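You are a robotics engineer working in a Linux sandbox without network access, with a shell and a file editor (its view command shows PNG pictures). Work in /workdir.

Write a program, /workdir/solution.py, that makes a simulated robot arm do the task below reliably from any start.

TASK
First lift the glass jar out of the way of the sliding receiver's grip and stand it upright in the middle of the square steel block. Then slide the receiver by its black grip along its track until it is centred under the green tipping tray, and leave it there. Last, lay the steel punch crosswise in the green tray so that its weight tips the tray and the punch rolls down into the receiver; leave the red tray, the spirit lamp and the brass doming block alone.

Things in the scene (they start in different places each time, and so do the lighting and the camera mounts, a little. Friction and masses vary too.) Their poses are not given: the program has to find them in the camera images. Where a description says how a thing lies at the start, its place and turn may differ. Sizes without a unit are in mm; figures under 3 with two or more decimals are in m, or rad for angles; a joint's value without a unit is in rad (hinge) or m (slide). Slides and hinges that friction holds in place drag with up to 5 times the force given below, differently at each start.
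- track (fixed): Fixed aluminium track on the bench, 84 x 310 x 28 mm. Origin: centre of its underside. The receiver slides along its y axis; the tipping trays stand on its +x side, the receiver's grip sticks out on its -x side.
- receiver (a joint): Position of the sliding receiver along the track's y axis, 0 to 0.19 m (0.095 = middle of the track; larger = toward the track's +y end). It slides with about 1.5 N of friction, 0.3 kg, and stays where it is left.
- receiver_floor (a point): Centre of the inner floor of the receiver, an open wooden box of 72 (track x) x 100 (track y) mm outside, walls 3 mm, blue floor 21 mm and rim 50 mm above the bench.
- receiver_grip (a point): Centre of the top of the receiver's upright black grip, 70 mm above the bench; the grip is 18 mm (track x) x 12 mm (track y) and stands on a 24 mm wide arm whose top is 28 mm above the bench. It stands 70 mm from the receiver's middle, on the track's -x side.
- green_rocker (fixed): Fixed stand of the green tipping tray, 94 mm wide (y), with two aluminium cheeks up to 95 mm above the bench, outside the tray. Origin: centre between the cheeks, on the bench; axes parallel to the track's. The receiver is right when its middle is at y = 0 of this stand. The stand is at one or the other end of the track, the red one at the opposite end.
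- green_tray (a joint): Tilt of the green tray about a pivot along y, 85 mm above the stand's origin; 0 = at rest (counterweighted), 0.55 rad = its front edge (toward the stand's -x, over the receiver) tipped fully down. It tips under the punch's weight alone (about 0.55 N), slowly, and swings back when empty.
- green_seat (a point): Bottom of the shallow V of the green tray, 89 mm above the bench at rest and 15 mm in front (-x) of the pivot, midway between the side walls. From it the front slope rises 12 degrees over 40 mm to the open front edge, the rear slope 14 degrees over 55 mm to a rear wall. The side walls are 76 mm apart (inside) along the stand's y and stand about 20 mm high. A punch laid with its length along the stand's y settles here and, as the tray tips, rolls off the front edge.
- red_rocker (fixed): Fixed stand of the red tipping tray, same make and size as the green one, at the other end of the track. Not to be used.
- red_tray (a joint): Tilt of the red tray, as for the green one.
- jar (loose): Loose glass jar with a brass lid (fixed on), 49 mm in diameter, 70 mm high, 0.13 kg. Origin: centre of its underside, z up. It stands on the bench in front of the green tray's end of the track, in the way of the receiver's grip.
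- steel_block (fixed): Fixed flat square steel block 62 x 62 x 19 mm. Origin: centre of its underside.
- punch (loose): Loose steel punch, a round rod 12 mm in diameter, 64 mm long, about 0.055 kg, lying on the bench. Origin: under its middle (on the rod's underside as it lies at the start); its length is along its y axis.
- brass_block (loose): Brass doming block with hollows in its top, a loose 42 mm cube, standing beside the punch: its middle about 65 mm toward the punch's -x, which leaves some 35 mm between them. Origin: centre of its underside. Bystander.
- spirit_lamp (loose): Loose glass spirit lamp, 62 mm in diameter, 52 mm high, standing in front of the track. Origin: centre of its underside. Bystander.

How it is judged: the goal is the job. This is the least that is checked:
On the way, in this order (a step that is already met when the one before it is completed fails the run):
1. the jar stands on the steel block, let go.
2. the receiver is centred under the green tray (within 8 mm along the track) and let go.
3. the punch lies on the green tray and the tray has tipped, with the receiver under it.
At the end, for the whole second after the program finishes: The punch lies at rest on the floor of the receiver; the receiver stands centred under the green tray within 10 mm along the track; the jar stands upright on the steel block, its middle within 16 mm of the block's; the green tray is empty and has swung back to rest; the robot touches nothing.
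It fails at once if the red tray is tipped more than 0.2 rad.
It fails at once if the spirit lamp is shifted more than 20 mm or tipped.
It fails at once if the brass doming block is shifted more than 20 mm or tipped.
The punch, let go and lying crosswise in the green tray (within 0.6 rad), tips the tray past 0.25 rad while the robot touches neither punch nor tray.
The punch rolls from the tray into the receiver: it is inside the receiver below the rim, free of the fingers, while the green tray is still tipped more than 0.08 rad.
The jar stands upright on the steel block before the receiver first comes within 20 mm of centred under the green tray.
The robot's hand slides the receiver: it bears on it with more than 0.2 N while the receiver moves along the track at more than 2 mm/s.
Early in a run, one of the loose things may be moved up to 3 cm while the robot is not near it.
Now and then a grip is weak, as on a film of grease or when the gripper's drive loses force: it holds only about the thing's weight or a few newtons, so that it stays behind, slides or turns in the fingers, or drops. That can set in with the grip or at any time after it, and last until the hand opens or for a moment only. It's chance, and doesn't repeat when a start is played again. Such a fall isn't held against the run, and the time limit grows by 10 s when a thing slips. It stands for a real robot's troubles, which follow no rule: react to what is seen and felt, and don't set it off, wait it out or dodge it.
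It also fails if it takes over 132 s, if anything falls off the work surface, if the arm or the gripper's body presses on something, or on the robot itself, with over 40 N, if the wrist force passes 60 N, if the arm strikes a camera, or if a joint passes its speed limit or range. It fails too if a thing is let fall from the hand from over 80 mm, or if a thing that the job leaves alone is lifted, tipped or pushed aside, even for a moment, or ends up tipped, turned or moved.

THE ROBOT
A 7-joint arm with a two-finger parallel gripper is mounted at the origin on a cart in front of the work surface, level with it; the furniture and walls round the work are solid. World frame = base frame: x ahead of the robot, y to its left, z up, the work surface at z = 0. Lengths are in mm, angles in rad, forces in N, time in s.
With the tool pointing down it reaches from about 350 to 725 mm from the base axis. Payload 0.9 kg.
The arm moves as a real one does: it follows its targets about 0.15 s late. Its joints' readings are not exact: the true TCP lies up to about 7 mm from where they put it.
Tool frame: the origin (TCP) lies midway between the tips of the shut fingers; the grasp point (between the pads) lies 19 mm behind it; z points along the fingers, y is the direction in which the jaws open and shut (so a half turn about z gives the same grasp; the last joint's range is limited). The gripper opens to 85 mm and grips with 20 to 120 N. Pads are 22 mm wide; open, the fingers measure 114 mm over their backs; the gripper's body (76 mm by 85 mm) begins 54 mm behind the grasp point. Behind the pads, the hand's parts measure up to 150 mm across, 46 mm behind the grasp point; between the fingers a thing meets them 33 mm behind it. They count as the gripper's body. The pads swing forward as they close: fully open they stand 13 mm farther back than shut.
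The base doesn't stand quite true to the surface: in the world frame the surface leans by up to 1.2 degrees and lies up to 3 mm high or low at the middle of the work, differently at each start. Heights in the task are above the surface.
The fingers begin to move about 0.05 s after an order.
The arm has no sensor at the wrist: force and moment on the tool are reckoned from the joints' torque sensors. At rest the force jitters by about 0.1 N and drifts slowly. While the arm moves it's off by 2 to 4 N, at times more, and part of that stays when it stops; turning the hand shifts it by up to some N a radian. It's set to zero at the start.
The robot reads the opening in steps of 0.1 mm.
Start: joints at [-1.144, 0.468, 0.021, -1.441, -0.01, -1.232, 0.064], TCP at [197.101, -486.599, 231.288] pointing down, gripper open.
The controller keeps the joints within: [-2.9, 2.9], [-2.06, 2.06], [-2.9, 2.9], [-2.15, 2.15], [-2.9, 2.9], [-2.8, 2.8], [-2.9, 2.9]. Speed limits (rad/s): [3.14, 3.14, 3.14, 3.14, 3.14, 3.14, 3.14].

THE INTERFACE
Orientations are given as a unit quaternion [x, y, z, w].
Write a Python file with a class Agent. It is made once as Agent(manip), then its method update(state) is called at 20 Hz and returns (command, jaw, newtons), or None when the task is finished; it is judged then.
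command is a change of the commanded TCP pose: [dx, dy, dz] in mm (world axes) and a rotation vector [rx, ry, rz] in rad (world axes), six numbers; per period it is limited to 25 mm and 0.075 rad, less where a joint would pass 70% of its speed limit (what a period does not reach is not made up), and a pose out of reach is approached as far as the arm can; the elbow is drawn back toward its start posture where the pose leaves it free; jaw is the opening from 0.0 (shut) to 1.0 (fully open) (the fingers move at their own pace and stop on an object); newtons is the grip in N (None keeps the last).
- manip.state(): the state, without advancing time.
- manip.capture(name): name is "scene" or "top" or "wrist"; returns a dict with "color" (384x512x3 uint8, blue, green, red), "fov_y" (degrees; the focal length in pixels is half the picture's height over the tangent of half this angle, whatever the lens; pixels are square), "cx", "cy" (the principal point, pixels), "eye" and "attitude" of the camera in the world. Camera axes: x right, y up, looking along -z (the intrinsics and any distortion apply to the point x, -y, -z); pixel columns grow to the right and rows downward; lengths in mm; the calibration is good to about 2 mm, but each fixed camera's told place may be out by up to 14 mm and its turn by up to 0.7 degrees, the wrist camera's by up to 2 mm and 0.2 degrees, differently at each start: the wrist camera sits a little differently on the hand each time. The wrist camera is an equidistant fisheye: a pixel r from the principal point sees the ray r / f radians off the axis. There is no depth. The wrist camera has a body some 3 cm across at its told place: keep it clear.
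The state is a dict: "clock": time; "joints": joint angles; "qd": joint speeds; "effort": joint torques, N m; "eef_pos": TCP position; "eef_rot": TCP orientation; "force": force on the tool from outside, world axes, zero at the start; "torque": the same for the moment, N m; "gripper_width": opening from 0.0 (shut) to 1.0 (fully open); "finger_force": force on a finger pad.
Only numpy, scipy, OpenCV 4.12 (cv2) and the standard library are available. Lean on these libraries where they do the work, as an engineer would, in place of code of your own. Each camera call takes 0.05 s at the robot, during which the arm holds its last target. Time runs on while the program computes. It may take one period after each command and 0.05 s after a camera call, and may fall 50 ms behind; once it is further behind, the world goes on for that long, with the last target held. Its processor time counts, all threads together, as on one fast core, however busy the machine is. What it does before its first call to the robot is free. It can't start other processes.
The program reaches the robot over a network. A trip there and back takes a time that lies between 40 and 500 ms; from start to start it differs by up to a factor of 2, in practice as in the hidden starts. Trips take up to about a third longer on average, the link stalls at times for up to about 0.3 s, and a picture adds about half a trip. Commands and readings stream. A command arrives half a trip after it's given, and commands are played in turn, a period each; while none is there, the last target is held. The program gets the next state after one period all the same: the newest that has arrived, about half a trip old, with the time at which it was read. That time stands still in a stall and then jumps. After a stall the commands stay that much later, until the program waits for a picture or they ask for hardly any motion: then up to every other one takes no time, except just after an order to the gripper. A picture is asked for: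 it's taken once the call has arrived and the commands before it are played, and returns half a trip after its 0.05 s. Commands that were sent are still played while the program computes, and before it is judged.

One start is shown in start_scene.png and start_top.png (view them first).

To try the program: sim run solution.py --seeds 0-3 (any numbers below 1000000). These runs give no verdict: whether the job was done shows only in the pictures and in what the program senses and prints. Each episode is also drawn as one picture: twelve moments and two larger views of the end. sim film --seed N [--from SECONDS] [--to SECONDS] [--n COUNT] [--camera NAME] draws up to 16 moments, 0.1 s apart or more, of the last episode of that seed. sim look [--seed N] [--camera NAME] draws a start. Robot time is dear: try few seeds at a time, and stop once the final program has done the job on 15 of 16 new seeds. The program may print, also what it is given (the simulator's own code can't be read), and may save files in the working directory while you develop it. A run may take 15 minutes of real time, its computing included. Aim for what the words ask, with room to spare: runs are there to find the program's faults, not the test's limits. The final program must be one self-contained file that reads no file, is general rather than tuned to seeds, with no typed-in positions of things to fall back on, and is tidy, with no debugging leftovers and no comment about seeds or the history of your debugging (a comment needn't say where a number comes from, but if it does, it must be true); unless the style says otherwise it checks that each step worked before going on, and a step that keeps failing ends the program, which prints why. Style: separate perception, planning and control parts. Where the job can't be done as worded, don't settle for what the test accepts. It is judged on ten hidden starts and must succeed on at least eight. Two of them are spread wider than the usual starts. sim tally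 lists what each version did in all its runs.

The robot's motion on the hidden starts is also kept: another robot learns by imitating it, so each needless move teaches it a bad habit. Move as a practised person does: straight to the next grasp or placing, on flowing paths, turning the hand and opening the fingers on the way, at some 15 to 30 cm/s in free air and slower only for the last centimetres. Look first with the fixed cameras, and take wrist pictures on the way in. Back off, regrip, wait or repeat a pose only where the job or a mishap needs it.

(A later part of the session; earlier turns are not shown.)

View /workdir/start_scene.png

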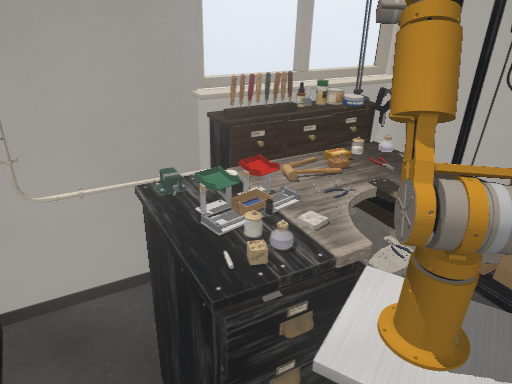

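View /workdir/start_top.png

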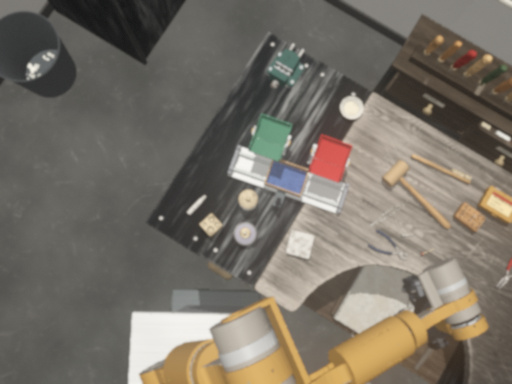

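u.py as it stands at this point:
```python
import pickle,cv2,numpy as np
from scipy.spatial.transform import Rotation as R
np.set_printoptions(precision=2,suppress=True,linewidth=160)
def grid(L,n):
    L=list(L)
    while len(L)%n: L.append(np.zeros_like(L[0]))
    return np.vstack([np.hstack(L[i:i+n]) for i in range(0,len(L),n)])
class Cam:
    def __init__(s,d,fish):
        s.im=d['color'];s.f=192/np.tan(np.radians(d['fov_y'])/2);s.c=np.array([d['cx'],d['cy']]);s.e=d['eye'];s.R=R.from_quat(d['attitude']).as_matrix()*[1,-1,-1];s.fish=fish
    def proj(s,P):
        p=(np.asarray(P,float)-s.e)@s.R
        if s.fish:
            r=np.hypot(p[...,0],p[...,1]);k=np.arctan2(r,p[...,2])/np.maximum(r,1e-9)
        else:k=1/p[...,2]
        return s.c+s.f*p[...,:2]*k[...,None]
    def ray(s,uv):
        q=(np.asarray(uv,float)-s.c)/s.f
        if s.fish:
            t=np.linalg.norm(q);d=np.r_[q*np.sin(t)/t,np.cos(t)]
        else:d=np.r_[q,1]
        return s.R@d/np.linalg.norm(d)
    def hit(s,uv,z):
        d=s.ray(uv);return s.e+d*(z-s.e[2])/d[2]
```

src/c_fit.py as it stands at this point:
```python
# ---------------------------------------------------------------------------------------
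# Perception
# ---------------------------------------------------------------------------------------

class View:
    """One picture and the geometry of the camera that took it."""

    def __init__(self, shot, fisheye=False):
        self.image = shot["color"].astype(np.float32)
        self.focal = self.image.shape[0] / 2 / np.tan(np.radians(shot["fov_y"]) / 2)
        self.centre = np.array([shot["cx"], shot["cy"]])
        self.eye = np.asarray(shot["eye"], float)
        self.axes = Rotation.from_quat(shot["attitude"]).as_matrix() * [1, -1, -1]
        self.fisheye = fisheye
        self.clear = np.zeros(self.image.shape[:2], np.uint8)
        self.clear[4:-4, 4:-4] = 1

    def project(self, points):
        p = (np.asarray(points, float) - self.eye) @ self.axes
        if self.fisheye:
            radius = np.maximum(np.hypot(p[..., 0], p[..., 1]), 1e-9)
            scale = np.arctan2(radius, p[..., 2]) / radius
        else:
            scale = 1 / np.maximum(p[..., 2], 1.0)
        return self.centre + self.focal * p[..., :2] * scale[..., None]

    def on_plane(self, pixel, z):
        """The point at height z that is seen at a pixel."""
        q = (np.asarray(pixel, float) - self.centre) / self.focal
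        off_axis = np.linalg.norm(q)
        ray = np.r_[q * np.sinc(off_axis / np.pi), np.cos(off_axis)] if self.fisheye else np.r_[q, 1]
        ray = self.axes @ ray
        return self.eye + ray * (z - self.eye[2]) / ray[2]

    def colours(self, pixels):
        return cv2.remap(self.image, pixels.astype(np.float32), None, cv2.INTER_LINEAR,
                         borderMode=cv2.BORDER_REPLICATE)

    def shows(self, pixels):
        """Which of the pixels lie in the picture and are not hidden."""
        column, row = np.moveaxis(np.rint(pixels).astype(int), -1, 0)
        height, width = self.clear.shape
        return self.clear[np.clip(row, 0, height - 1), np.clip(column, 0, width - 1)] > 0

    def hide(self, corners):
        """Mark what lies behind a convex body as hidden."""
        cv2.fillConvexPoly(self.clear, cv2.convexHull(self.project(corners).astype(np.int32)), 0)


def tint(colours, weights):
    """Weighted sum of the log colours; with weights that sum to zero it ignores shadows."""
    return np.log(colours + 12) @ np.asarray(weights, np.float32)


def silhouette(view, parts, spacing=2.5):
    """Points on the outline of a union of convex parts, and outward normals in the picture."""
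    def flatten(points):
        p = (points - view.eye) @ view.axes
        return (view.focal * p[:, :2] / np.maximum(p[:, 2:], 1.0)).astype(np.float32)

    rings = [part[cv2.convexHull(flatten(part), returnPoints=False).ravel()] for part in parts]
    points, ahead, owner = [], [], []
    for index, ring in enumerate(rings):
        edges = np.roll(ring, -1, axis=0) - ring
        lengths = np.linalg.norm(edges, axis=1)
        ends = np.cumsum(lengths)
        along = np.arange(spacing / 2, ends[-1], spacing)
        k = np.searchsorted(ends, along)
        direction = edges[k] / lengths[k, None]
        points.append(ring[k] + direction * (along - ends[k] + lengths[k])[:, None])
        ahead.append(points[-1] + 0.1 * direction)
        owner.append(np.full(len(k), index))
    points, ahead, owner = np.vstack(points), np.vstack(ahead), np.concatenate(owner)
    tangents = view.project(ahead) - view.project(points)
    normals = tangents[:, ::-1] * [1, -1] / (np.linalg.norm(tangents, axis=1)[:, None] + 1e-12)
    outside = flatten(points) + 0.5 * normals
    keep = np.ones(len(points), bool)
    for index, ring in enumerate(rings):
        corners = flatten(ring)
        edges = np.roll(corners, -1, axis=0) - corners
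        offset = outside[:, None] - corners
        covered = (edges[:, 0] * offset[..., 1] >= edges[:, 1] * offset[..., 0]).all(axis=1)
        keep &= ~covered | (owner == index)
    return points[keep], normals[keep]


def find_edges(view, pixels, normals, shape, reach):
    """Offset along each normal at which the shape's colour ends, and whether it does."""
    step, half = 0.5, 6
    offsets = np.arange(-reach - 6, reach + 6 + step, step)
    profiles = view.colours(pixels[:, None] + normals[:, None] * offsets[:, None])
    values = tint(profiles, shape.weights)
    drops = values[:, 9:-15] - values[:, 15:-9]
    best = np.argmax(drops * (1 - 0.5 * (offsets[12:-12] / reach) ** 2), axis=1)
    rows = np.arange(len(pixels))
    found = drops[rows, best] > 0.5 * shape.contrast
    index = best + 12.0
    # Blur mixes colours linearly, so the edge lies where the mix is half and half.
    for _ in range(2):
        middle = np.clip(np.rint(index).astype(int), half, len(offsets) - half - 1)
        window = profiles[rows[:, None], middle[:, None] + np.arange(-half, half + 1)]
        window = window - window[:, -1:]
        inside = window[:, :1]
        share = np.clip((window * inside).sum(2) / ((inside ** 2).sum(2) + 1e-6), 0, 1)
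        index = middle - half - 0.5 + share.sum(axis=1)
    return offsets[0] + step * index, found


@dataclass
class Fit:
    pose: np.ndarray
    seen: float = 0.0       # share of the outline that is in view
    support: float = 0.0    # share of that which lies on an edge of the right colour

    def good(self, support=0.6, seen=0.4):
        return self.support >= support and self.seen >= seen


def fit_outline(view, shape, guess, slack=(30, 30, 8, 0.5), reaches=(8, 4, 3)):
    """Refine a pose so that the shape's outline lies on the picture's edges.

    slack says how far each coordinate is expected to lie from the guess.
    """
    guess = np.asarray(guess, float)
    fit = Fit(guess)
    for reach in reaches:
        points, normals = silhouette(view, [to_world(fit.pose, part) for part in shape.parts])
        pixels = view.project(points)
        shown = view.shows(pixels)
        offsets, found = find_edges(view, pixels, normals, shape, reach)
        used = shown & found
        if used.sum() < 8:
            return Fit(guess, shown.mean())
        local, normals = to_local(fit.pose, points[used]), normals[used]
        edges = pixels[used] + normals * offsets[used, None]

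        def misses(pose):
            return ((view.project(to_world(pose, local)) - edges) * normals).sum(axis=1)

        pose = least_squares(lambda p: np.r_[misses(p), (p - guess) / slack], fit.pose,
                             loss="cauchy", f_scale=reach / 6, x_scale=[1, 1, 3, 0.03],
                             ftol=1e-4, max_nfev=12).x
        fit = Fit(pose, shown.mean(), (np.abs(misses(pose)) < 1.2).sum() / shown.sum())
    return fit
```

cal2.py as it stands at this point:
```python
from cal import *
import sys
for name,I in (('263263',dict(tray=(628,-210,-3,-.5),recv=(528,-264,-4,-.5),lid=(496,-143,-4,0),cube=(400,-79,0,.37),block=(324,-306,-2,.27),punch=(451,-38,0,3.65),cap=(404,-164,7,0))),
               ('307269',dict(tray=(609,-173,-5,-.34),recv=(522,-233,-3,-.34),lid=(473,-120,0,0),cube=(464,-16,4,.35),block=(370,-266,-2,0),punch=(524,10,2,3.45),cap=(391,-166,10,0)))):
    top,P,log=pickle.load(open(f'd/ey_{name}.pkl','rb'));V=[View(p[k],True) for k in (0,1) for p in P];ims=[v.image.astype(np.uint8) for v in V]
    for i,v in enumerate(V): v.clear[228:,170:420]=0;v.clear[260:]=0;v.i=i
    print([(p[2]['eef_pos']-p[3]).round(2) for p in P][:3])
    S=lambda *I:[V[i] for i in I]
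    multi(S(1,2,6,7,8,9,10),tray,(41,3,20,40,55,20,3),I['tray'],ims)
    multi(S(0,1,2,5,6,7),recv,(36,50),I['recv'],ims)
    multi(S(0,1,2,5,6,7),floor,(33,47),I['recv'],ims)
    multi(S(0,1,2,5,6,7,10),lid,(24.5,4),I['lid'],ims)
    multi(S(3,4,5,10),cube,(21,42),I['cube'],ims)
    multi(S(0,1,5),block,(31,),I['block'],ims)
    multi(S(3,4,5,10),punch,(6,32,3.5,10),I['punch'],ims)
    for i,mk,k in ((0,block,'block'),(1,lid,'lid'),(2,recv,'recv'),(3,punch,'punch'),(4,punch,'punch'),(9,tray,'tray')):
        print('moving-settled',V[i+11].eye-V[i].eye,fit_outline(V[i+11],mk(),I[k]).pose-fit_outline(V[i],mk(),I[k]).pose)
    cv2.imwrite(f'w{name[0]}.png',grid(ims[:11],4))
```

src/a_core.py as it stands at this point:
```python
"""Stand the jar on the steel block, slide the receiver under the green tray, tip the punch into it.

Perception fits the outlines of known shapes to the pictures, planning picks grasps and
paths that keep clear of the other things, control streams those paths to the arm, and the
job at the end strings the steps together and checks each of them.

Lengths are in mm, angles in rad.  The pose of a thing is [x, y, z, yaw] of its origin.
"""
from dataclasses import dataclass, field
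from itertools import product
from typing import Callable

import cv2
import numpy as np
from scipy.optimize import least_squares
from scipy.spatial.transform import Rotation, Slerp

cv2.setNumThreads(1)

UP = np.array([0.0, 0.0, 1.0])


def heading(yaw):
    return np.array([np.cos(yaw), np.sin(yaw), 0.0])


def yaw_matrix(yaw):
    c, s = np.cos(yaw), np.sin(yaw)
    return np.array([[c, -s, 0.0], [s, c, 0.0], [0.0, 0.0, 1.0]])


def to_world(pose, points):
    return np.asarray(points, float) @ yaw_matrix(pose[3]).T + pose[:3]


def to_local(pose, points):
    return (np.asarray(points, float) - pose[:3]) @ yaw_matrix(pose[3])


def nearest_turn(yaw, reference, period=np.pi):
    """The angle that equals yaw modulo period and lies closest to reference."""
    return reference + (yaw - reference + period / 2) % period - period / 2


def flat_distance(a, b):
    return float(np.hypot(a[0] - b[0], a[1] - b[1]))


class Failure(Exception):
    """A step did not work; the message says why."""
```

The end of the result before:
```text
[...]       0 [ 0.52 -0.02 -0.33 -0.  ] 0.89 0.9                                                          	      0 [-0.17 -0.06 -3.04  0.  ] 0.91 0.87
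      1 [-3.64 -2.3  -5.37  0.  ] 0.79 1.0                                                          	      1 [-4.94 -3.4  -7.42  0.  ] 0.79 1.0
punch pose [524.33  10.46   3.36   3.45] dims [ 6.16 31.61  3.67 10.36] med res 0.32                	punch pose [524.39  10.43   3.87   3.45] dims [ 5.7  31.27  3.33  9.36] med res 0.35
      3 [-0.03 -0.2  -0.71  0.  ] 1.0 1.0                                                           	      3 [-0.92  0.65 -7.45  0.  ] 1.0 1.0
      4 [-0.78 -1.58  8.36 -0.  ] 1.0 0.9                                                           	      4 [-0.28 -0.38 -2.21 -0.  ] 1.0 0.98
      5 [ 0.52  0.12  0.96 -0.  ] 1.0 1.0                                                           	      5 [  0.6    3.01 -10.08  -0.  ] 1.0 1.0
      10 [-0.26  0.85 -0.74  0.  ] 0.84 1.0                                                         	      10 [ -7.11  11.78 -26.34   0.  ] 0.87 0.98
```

```bash
cd /workdir; cat > src/b_shapes.py <<'E'
# ---------------------------------------------------------------------------------------
# Shapes of the things and of the hand
# ---------------------------------------------------------------------------------------

BLOCK_HEIGHT = 19.0
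JAR_RADIUS, JAR_HEIGHT, LID_HEIGHT = 24.5, 70.0, 58.5
PUNCH_RADIUS, PUNCH_HALF_LENGTH = 6.0, 32.0
FLOOR_HEIGHT, SEAT_HEIGHT = 21.0, 89.0
GRIP_OFFSET, GRIP_WIDTH, GRIP_HEIGHT = -70.0, 12.0, 70.0

FULL_OPENING = 85.0
CAMERA_PLACE = np.array([67.8, -18.9, -143.5])      # of the wrist camera, in the tool frame
CAMERA_AXES = Rotation.from_euler("zy", [np.pi / 2, -0.27]).as_matrix()


def box(xs, ys, zs):
    return np.array(list(product(xs, ys, zs)), float)


def ring(radius, z, count=32):
    angles = np.arange(count) * 2 * np.pi / count
    return np.c_[radius * np.cos(angles), radius * np.sin(angles), np.full(count, float(z))]


def rectangle(x, y, z):
    return np.array([[x, y, z], [-x, y, z], [-x, -y, z], [x, -y, z]], float)


def tray_parts():
    """Slopes and walls of a tray at rest, about an origin on the bench under its seat."""
    parts = [box((53.3, 55.3), (-40, 40), (100, 117))]
    for degrees, xs in ((12, (-41, 0)), (-14, (0, 58))):
        slope = Rotation.from_euler("y", degrees, degrees=True)
        for ys, zs in (((-40, 40), (-2, 0)), ((-40, -38), (-2, 20)), ((38, 40), (-2, 20))):
            parts.append(slope.apply(box(xs, ys, zs)) + SEAT_HEIGHT * UP)
    return parts


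def punch_parts():
    """The rod, which tapers toward its +y end."""
    rod = np.vstack([ring(6, -31.8, 16), ring(6, 10, 16), ring(3.6, 31.8, 16)])
    return [rod[:, [0, 2, 1]] + PUNCH_RADIUS * UP]


@dataclass
class Shape:
    """What a camera sees of a thing."""
    parts: list         # convex parts, each an array of corners
    face: np.ndarray    # level, anticlockwise polygon that stands for it seen from above
    weights: tuple      # of log blue, green, red: a tint that is higher on it than round it
    contrast: float     # the least step of that tint to expect across its outline
    period: float       # turn after which it looks the same; 0 if it is round


TRAY = Shape(tray_parts(), rectangle(47, 40, 108) + [7, 0, 0], (0, 1, -1), 0.2, np.pi)
RECEIVER = Shape([box((-36, 36), (-49.2, 49.2), (17, 50))], rectangle(36, 49, 50),
                 (-1, 0, 1), 0.2, np.pi)
BLOCK = Shape([rectangle(30.8, 30.8, BLOCK_HEIGHT)], rectangle(31, 31, BLOCK_HEIGHT),
              (2.2, 0, -1.2), 0.2, np.pi / 2)
LID = Shape([np.vstack([ring(23.7, LID_HEIGHT), ring(23.7, LID_HEIGHT - 1)])],
            ring(24.5, LID_HEIGHT, 12), (-1, 1, 0), 0.1, 0)
BRASS = Shape([box((-20.3, 20.3), (-20.3, 20.3), (0, 42))], rectangle(22, 22, 32),
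              (-1, 0.9, 0.4), 0.2, np.pi / 2)
LAMP = Shape([np.vstack([ring(27, 4), ring(27, 24)])], ring(28, 18, 12), (1, -1, 0), 0.06, 0)
PUNCH = Shape(punch_parts(), rectangle(6, 32, PUNCH_RADIUS), (1, 0, 0), 0.4, np.pi)
PUNCH_ON_GREEN = replace(PUNCH, weights=(0, -1.7, 2), contrast=0.3)
PUNCH_ON_BLUE = replace(PUNCH, weights=(-0.3, 1.3, 0), contrast=0.3)


def tip_setback(opening):
    """How far the finger tips stand behind the TCP."""
    return 13.0 * (opening / FULL_OPENING) ** 2.5


def hand_parts(opening):
    """Convex parts that enclose the hand, in the tool frame."""
    inner, tip = opening / 2, -tip_setback(opening)
    sections = [box((-11, 11), (inner, inner + 8), (tip,)),
                box((-12, 12), (inner, inner + 15), (tip - 22,)),
                box((-14, 14), (inner, inner + 17), (tip - 37,)),
                box((-20, 20), (inner, inner + 32), (tip - 46,)),
                box((-20, 20), (min(inner, 20), 66 + inner / 5), (-85,))]
    finger = [np.vstack(pair) for pair in zip(sections, sections[1:])]
    return finger + [part * [1, -1, 1] for part in finger] + [box((-38, 38), (-43, 43), (-73, -120))]


E
sed -i 's/from dataclasses import dataclass, field/from dataclasses import dataclass, replace/; /^from typing/d' src/a_core.py
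python3 - <<'E'
p='/workdir/src/c_fit.py';s=open(p).read()
s=s.replace('''def tint(colours''','''def wrist_view(shot, opening):
    """A wrist picture with the hand masked out."""
    view = View(shot, fisheye=True)
    for part in hand_parts(opening):
        view.hide((part - CAMERA_PLACE) @ CAMERA_AXES @ view.axes.T + view.eye)
    view.clear = cv2.erode(view.clear, np.ones((9, 9), np.uint8))
    return view


def tint(colours''').replace("self.clear[4:-4, 4:-4]","self.clear[1:-1, 1:-1]").replace("spacing=2.5","spacing=2.0")
open(p,'w').write(s)
E
cat > src/d_scene.py <<'E'
def search(view, shape, around, radius, cell=1.5, yaws=None, allowed=None, count=2):
    """Best (score, pose) pairs of the shape's face within radius of a point on its support.

    The picture is resampled on the plane of the face; each side of the face must have the
    tint falling outward across it.
    """
    extent = np.linalg.norm(shape.face[:, :2], axis=1).max()
    if yaws is None:
        yaws = np.arange(0, shape.period, 0.12) if shape.period else [0.0]
    inner, margin = int(radius / cell), int(extent / cell) + 2
    size = 2 * inner + 1
    ticks = cell * np.arange(-inner - margin, inner + margin + 1)
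    grid = np.stack(np.broadcast_arrays(ticks, ticks[:, None], 0.0), axis=-1) + around[:3]
    pixels = view.project(grid + shape.face[0, 2] * UP)
    shown = view.shows(pixels).astype(np.float32)
    level = cv2.GaussianBlur(tint(view.colours(pixels), shape.weights), (0, 0), 0.8)
    slope_x, slope_y = (cv2.Sobel(level, -1, *order, scale=0.35 / shape.contrast) * shown
                        for order in ((1, 0), (0, 1)))
    unknown = 0.25 * (1 - shown)
    best, best_yaw = np.full((size, size), -1, np.float32), np.zeros((size, size))
    for yaw in yaws:
        corners = (shape.face @ yaw_matrix(yaw).T)[:, :2] / cell
        sides = []
        for start, end in zip(corners, np.roll(corners, -1, axis=0)):
            length = np.linalg.norm(end - start)
            dx, dy = ((end - start) / length).tolist()
            fall = np.clip(dx * slope_y - dy * slope_x, -0.5, 1) + unknown
            spots = np.linspace(start, end, 2 * max(1, int(length * cell / 7)) + 1)[1::2]
            spots = np.rint(spots).astype(int) + margin
            sides.append(sum(fall[y:y + size, x:x + size] for x, y in spots) / len(spots))
        score = 0.7 * np.mean(sides, axis=0) + 0.3 * np.min(sides, axis=0)
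        best_yaw[score > best] = yaw
        best = np.maximum(best, score)
    best = cv2.GaussianBlur(best, (0, 0), 0.6)
    grid = grid[margin:-margin, margin:-margin]
    if allowed is not None:
        best[~allowed(grid)] = -1
    found = []
    for _ in range(count):
        _, score, _, (x, y) = cv2.minMaxLoc(best)
        if score > 0.3:
            found.append((score, np.r_[grid[y, x], best_yaw[y, x]]))
        cv2.circle(best, (x, y), int(12 / cell), -1, cv2.FILLED)
    return found


def detect(view, shape, around, radius, **options):
    """The best fit of a shape within radius of a point on its support."""
    guesses = [pose for _, pose in search(view, shape, around, radius, **options)]
    best = Fit(around)
    for guess in guesses:
        # A search cannot tell the punch's tapered end from its blunt one.
        for turn in (0, np.pi) if shape.parts is PUNCH.parts else (0,):
            fit = fit_outline(view, shape, guess + [0, 0, 0, turn])
            right_size = abs(fit.pose[2] - guess[2]) < 0.09 * (view.eye[2] - guess[2])
            if right_size and fit.support * fit.seen > best.support * best.seen:
                best = fit
        if best.good(0.8, 0.6):
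            break
    return best


def colour_patches(view, hues, saturation, z):
    """Centres of the tray-sized patches of a colour, taken to lie at height z."""
    hue, chroma, value = cv2.split(cv2.cvtColor(view.image / 255, cv2.COLOR_BGR2HSV))
    mask = ((hue - hues[0]) % 360 < hues[1] - hues[0]) & (chroma > saturation) & (value > 0.18)
    mask = cv2.morphologyEx(mask.astype(np.uint8), cv2.MORPH_OPEN, np.ones((3, 3), np.uint8))
    _, _, stats, centres = cv2.connectedComponentsWithStats(mask)
    areas = stats[:, cv2.CC_STAT_AREA] * ((view.eye[2] - z) / view.focal) ** 2
    return [view.on_plane(centre, z) - z * UP for centre in centres[(areas > 2000) & (areas < 14000)]]


def find_fixture(top):
    """Rough poses of the track, the trays and the receiver, from their colours."""
    layouts = []
    for green, red, blue in product(colour_patches(top, (115, 170), 0.22, 105),
                                    colour_patches(top, (-18, 12), 0.45, 105),
                                    colour_patches(top, (205, 240), 0.28, FLOOR_HEIGHT)):
        middle = np.r_[(green + red) / 2, np.arctan2(*(green - red)[1::-1]) + np.pi / 2]
        middle[3] = nearest_turn(middle[3], np.arctan2(*(middle[:3] - blue)[1::-1]))
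        x, y, _ = to_local(middle, blue)
        if 100 < flat_distance(green, red) < 240 and -100 < x < -40 and abs(y) < 110:
            layouts.append((abs(x + 68), middle, green, red, blue, x))
    if not layouts:
        raise Failure("the trays and the receiver are not in the top picture")
    _, middle, green, red, blue, x = min(layouts, key=lambda layout: layout[0])
    yaw = middle[3]
    to_seat = -TRAY.face[:, 0].mean() * heading(yaw)
    return {"track": np.r_[to_world(middle, [x, 0, 0]), yaw], "receiver": np.r_[blue, yaw],
            "tray": np.r_[green + to_seat, yaw], "red tray": np.r_[red + to_seat, yaw]}


def survey(top):
    """Rough poses of everything, from the top camera."""
    poses = find_fixture(top)
    track, loose = poses["track"], {}

    def vacant(points):
        x, y, _ = np.moveaxis(to_local(track, points), -1, 0)
        free = (x < -48) | ((np.abs(y) > 160) & (x < 100))
        for pose in loose.values():
            free &= np.hypot(points[..., 0] - pose[0], points[..., 1] - pose[1]) > 32
        return free

    def find(name, shape, around, radius):
        found = search(top, shape, around, radius, cell=2.5, allowed=vacant, count=1)
        if not found:
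            raise Failure(f"the {name} is not in the top picture")
        loose[name] = found[0][1]

    in_front = to_world(track, [-100, 0, 0])
    find("jar", LID, to_world(track, [GRIP_OFFSET, to_local(track, poses["tray"][:3])[1], 0]), 50)
    find("lamp", LAMP, in_front, 300)
    find("block", BLOCK, in_front, 320)
    find("brass", replace(BRASS, weights=(-1, 1.05, 0), contrast=0.15), in_front, 320)
    find("punch", PUNCH, loose["brass"], 105)
    return poses | loose


class Scene:
    """Where the things are, kept up to date from wrist pictures.

    A sighting fixes a thing well across the line of sight and loosely along it.  Crossing
    the sightings gives each thing's height, and those heights give the bench's plane.
    """

    SHAPES = {"tray": TRAY, "receiver": RECEIVER, "block": BLOCK, "jar": LID,
              "brass": BRASS, "punch": PUNCH}

    def __init__(self, poses):
        self.poses = poses
        self.rays = {}          # latest line of sight to each thing
        self.crossings = {}     # per thing, [information, information @ place] while it stays put
        self.all_crossings = []
        self.origin = poses["track"][:2].copy()
        self.plane = np.zeros(3)

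    def bench(self, point):
        return self.plane @ np.r_[point[:2] - self.origin, 1]

    def __getitem__(self, name):
        """The thing's pose where its latest line of sight meets the bench."""
        pose, ray = self.poses[name].copy(), self.rays.get(name, UP)
        pose[:3] += ray * (self.bench(pose) - pose[2]) / ray[2]
        return pose

    def put(self, name, pose):
        """Take a thing to have been moved to a pose."""
        self.poses[name] = np.array(pose, float)
        self.rays.pop(name, None)
        self.crossings.pop(name, None)

    def register(self, view):
        """Shift the top camera's rough poses by the error seen in that of the steel block."""
        fit = detect(view, BLOCK, self["block"], 55)
        if not fit.good(0.5):
            raise Failure("the steel block is not where the top camera saw it")
        rough = self["block"]
        self.note("block", view, fit)
        shift = (self["block"] - rough)[:2]
        for name in self.poses.keys() - self.rays.keys():
            self.poses[name][:2] += shift

    def locate(self, view, name, radius=45):
        """Look for a thing near its last pose; True if it is found."""
        guess = self[name]
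        if name == "lamp":
            found = [pose for score, pose in search(view, LAMP, guess, radius, count=1) if score > 0.5]
            if found:
                self.put(name, found[0])
            return bool(found)
        shape = self.SHAPES[name]
        if name in ("tray", "receiver", "block"):
            fit = fit_outline(view, shape, guess, (10, 10, 1, 0.05), (14, 6, 3))
            found = fit.good(0.55, 0.2)
        else:
            fit = detect(view, shape, guess, radius)
            found = fit.good(0.65, 0.6)
        if found:
            self.note(name, view, fit)
        return found

    def note(self, name, view, fit):
        ray = to_world(fit.pose, self.SHAPES[name].face.mean(axis=0)) - view.eye
        distance = np.linalg.norm(ray)
        ray /= distance
        if np.linalg.norm(np.cross(fit.pose[:3] - self[name][:3], ray)) > 4:
            self.crossings.pop(name, None)
        self.poses[name], self.rays[name] = fit.pose.copy(), ray
        if fit.seen < 0.7:
            return
        along = np.outer(ray, ray)
        information = ((np.eye(3) - along) / (0.3 + 0.003 * distance) ** 2
                       + along / (0.013 * distance / fit.support ** 2) ** 2)
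        if name not in self.crossings:
            self.crossings[name] = np.zeros((3, 4))
            self.all_crossings.append(self.crossings[name])
        self.crossings[name] += np.c_[information, information @ fit.pose[:3]]
        self.fit_bench()

    def fit_bench(self):
        rows = list(np.eye(3, 4) / np.c_[[0.015, 0.015, 6.0]])      # nearly level, near z = 0
        for crossing in self.all_crossings:
            covariance = np.linalg.inv(crossing[:, :3])
            place = covariance @ crossing[:, 3]
            rows.append(np.r_[place[:2] - self.origin, 1, place[2]] / np.sqrt(covariance[2, 2] + 0.7))
        rows = np.array(rows)
        self.plane = np.linalg.lstsq(rows[:, :3], rows[:, 3], rcond=None)[0]


E
cat > t1.py <<'E'
from u import *
import glob,time
for f in sorted(glob.glob('src/[a-d]_*')): exec(open(f).read())
_s=search
def search(*a,**k):
    k['count']=2;r=_s(*a,**k);print([round(x[0],2) for x in r],end=' ');return r
L=[]
for i in range(16):
    v=View(pickle.load(open(f'd/s{i}.pkl','rb'))['top']);t=time.process_time();P=survey(v);print(i,round(time.process_time()-t,2))
    im=cv2.resize(v.image.astype(np.uint8),None,fx=1.5,fy=1.5)
    for n,sh in (Scene.SHAPES|{'lamp':LAMP}).items(): cv2.polylines(im,[(v.project(to_world(P[n],sh.face))*1.5+.5).astype(np.int32)],True,(255,0,255))
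    L.append(im[120:430,200:560])
cv2.imwrite('t.png',grid(L,4))
search=_s
for name in ('263263','307269'):
    top,P,log=pickle.load(open(f'd/ey_{name}.pkl','rb'));sc=Scene(survey(View(top)));L=[]
    for i,p in enumerate(P):
        v=wrist_view(p[1],p[2]['gripper_width']*85);t=time.process_time()
        if i==0: sc.register(v)
        r=[n for n in ('tray','receiver','block','jar','brass','punch','lamp') if sc.locate(v,n)]
        print(i,round(time.process_time()-t,2),*[f'{n}{sc[n].round(1)[:3]}' for n in r])
        im=v.image.astype(np.uint8);cv2.drawContours(im,cv2.findContours(v.clear,1,1)[0],-1,(0,255,255));L.append(im)
cv2.imwrite('w.png',grid([L[i] for i in (0,1,3,6)],2))
E
python3 t1.py
```

View /workdir/t.png

View /workdir/w.png

```text
[0.44] [0.42, 0.36] [0.96, 0.6] [0.53, 0.47] [0.96, 0.61] 0 0.19
[0.52] [0.42, 0.39] [0.96, 0.54] [0.59, 0.45] [0.96, 0.62] 1 0.19
[0.42, 0.33] [0.47, 0.35] [0.97, 0.51] [0.52, 0.43] [0.97, 0.59] 2 0.2
[0.53] [0.36, 0.35] [0.97, 0.67] [0.58, 0.5] [0.98, 0.63] 3 0.18
[0.49] [0.68, 0.38] [0.95, 0.6] [0.6, 0.49] [0.96, 0.59] 4 0.19
[0.44] [0.61, 0.35] [0.98, 0.54] [0.56, 0.43] [0.97, 0.68] 5 0.19
[0.65] [0.59] [0.97, 0.52] [0.53, 0.47] [0.98, 0.58] 6 0.18
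[0.56] [0.41, 0.32] [0.97, 0.64] [0.54, 0.44] [0.97, 0.72] 7 0.18
[0.39] [0.57, 0.33] [0.98, 0.62] [0.58, 0.48] [0.97, 0.61] 8 0.18
[0.48] [0.53, 0.36] [0.98, 0.52] [0.54, 0.45] [0.97, 0.63] 9 0.19
[0.54] [0.53] [0.99, 0.59] [0.53, 0.34] [0.97, 0.6] 10 0.18
[0.49, 0.35] [0.49, 0.31] [0.99, 0.58] [0.58, 0.44] [0.96, 0.58] 11 0.2
[0.44] [0.48, 0.43] [0.99, 0.55] [0.55, 0.44] [0.98, 0.66] 12 0.18
[0.56] [0.46, 0.34] [0.95, 0.67] [0.5, 0.44] [0.98, 0.63] 13 0.18
[0.54] [0.4, 0.35] [0.98, 0.6] [0.62, 0.45] [0.98, 0.66] 14 0.2
[0.5] [0.68, 0.38] [0.95, 0.48] [0.49, 0.42] [0.96, 0.59] 15 0.19
0 0.15 receiver[ 527.3 -265.2   -1.1] block[ 324.8 -306.5   -2.2] jar[ 495.6 -143.8   -2. ] brass[400.6 -74.6  -3.1] punch[452.6 -31.9  -3. ]
1 0.17 tray[ 627.6 -209.9   -2.7] receiver[ 527.7 -263.8   -2.7] block[ 324.  -306.3   -3. ] jar[ 495.7 -143.    -3.1]
2 0.14 tray[ 626.3 -209.9   -3. ] receiver[ 528.3 -264.    -3. ] jar[ 496.  -143.1   -3.3]
3 0.12 brass[399.  -79.1  -3. ] punch[449.7 -38.6  -3. ]
4 0.1 brass[398.7 -79.1  -2.7] punch[449.3 -38.7  -2.7]
5 0.13 tray[ 626.3 -208.3   -3.8] receiver[ 527.2 -265.5   -3.5] jar[ 494.8 -142.1   -3.3] brass[399.2 -77.9  -3. ] punch[450.4 -37.4  -3.1]
6 0.15 tray[ 627.5 -209.9   -4. ] receiver[ 528.  -263.9   -3.6] jar[ 496.8 -142.2   -3.4] brass[399.8 -77.   -2.9] punch[449.9 -35.2  -3.1] lamp[ 407.7 -164.5   -3. ]
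7 0.14 tray[ 627.5 -209.2   -4.1] receiver[ 526.6 -266.6   -3.5] jar[ 496.8 -142.5   -3.4] brass[399.6 -77.5  -3. ] punch[450.  -35.7  -3.2] lamp[ 404.7 -164.5   -2.9]
8 0.08 tray[ 627.2 -208.9   -4.1] receiver[ 527.9 -263.7   -3.5]
9 0.06 tray[ 627.  -209.4   -3.9] receiver[ 527.7 -263.4   -3.4]
10 0.13 tray[ 627.9 -209.9   -3.8] receiver[ 528.5 -266.4   -3.3] jar[ 495.7 -143.8   -3.2] brass[397.5 -78.5  -2.7] punch[449.2 -36.9  -2.9] lamp[ 406.2 -166.    -2.7]
0 0.2 receiver[ 520.  -233.     1.3] block[ 372.5 -266.8    0.9] jar[ 471.8 -120.     2.3] brass[464.3 -11.6   3.3]
1 0.14 tray[ 607.8 -173.    -0.2] receiver[ 521.2 -231.9   -0.2] block[ 372.  -266.1    0.5] jar[ 472.3 -119.9    1.4] brass[463.7 -14.6   2.6] punch[524.1  12.1   2.5]
2 0.14 tray[ 607.  -173.2   -1.1] receiver[ 521.3 -232.9   -0.8] block[ 371.4 -265.5    0.6] jar[ 472.2 -120.3    1.2] brass[463.2 -13.7   2.7] punch[524.4  13.2   2.4]
3 0.1 jar[ 472.6 -116.2    1.6] brass[464.5 -15.4   3.4] punch[524.3  10.2   3.3]
4 0.08 brass[464.  -15.3   4.1] punch[524.2   9.3   4.2]
5 0.12 tray[ 605.8 -168.4   -0.2] jar[ 472.8 -118.     1.7] brass[464.9 -14.9   3.9] punch[524.8  10.4   4.1]
6 0.14 tray[ 608.5 -172.6   -1.6] receiver[ 522.9 -232.2   -2. ] block[ 372.3 -267.1   -1.2] jar[ 474.6 -120.2    1.1]
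7 0.15 tray[ 608.1 -171.8   -2. ] receiver[ 521.7 -230.4   -2.3] block[ 373.3 -265.2   -1.2] jar[ 473.9 -119.3    1.1]
8 0.06 tray[ 607.6 -171.9   -1.8] receiver[ 522.2 -232.6   -2.3]
9 0.11 tray[ 607.7 -172.4   -1.6] receiver[ 521.7 -233.5   -2.3] punch[523.9  13.2   4.1]
10 0.16 tray[ 608.8 -172.7   -1.5] receiver[ 522.3 -234.9   -2.2] block[ 380.9 -263.    -1.4] jar[ 472.5 -120.8    1.3] brass[463.9 -16.1   4.1] punch[524.5  10.5   4.2] lamp[ 394.8 -167.3    0.9]
```

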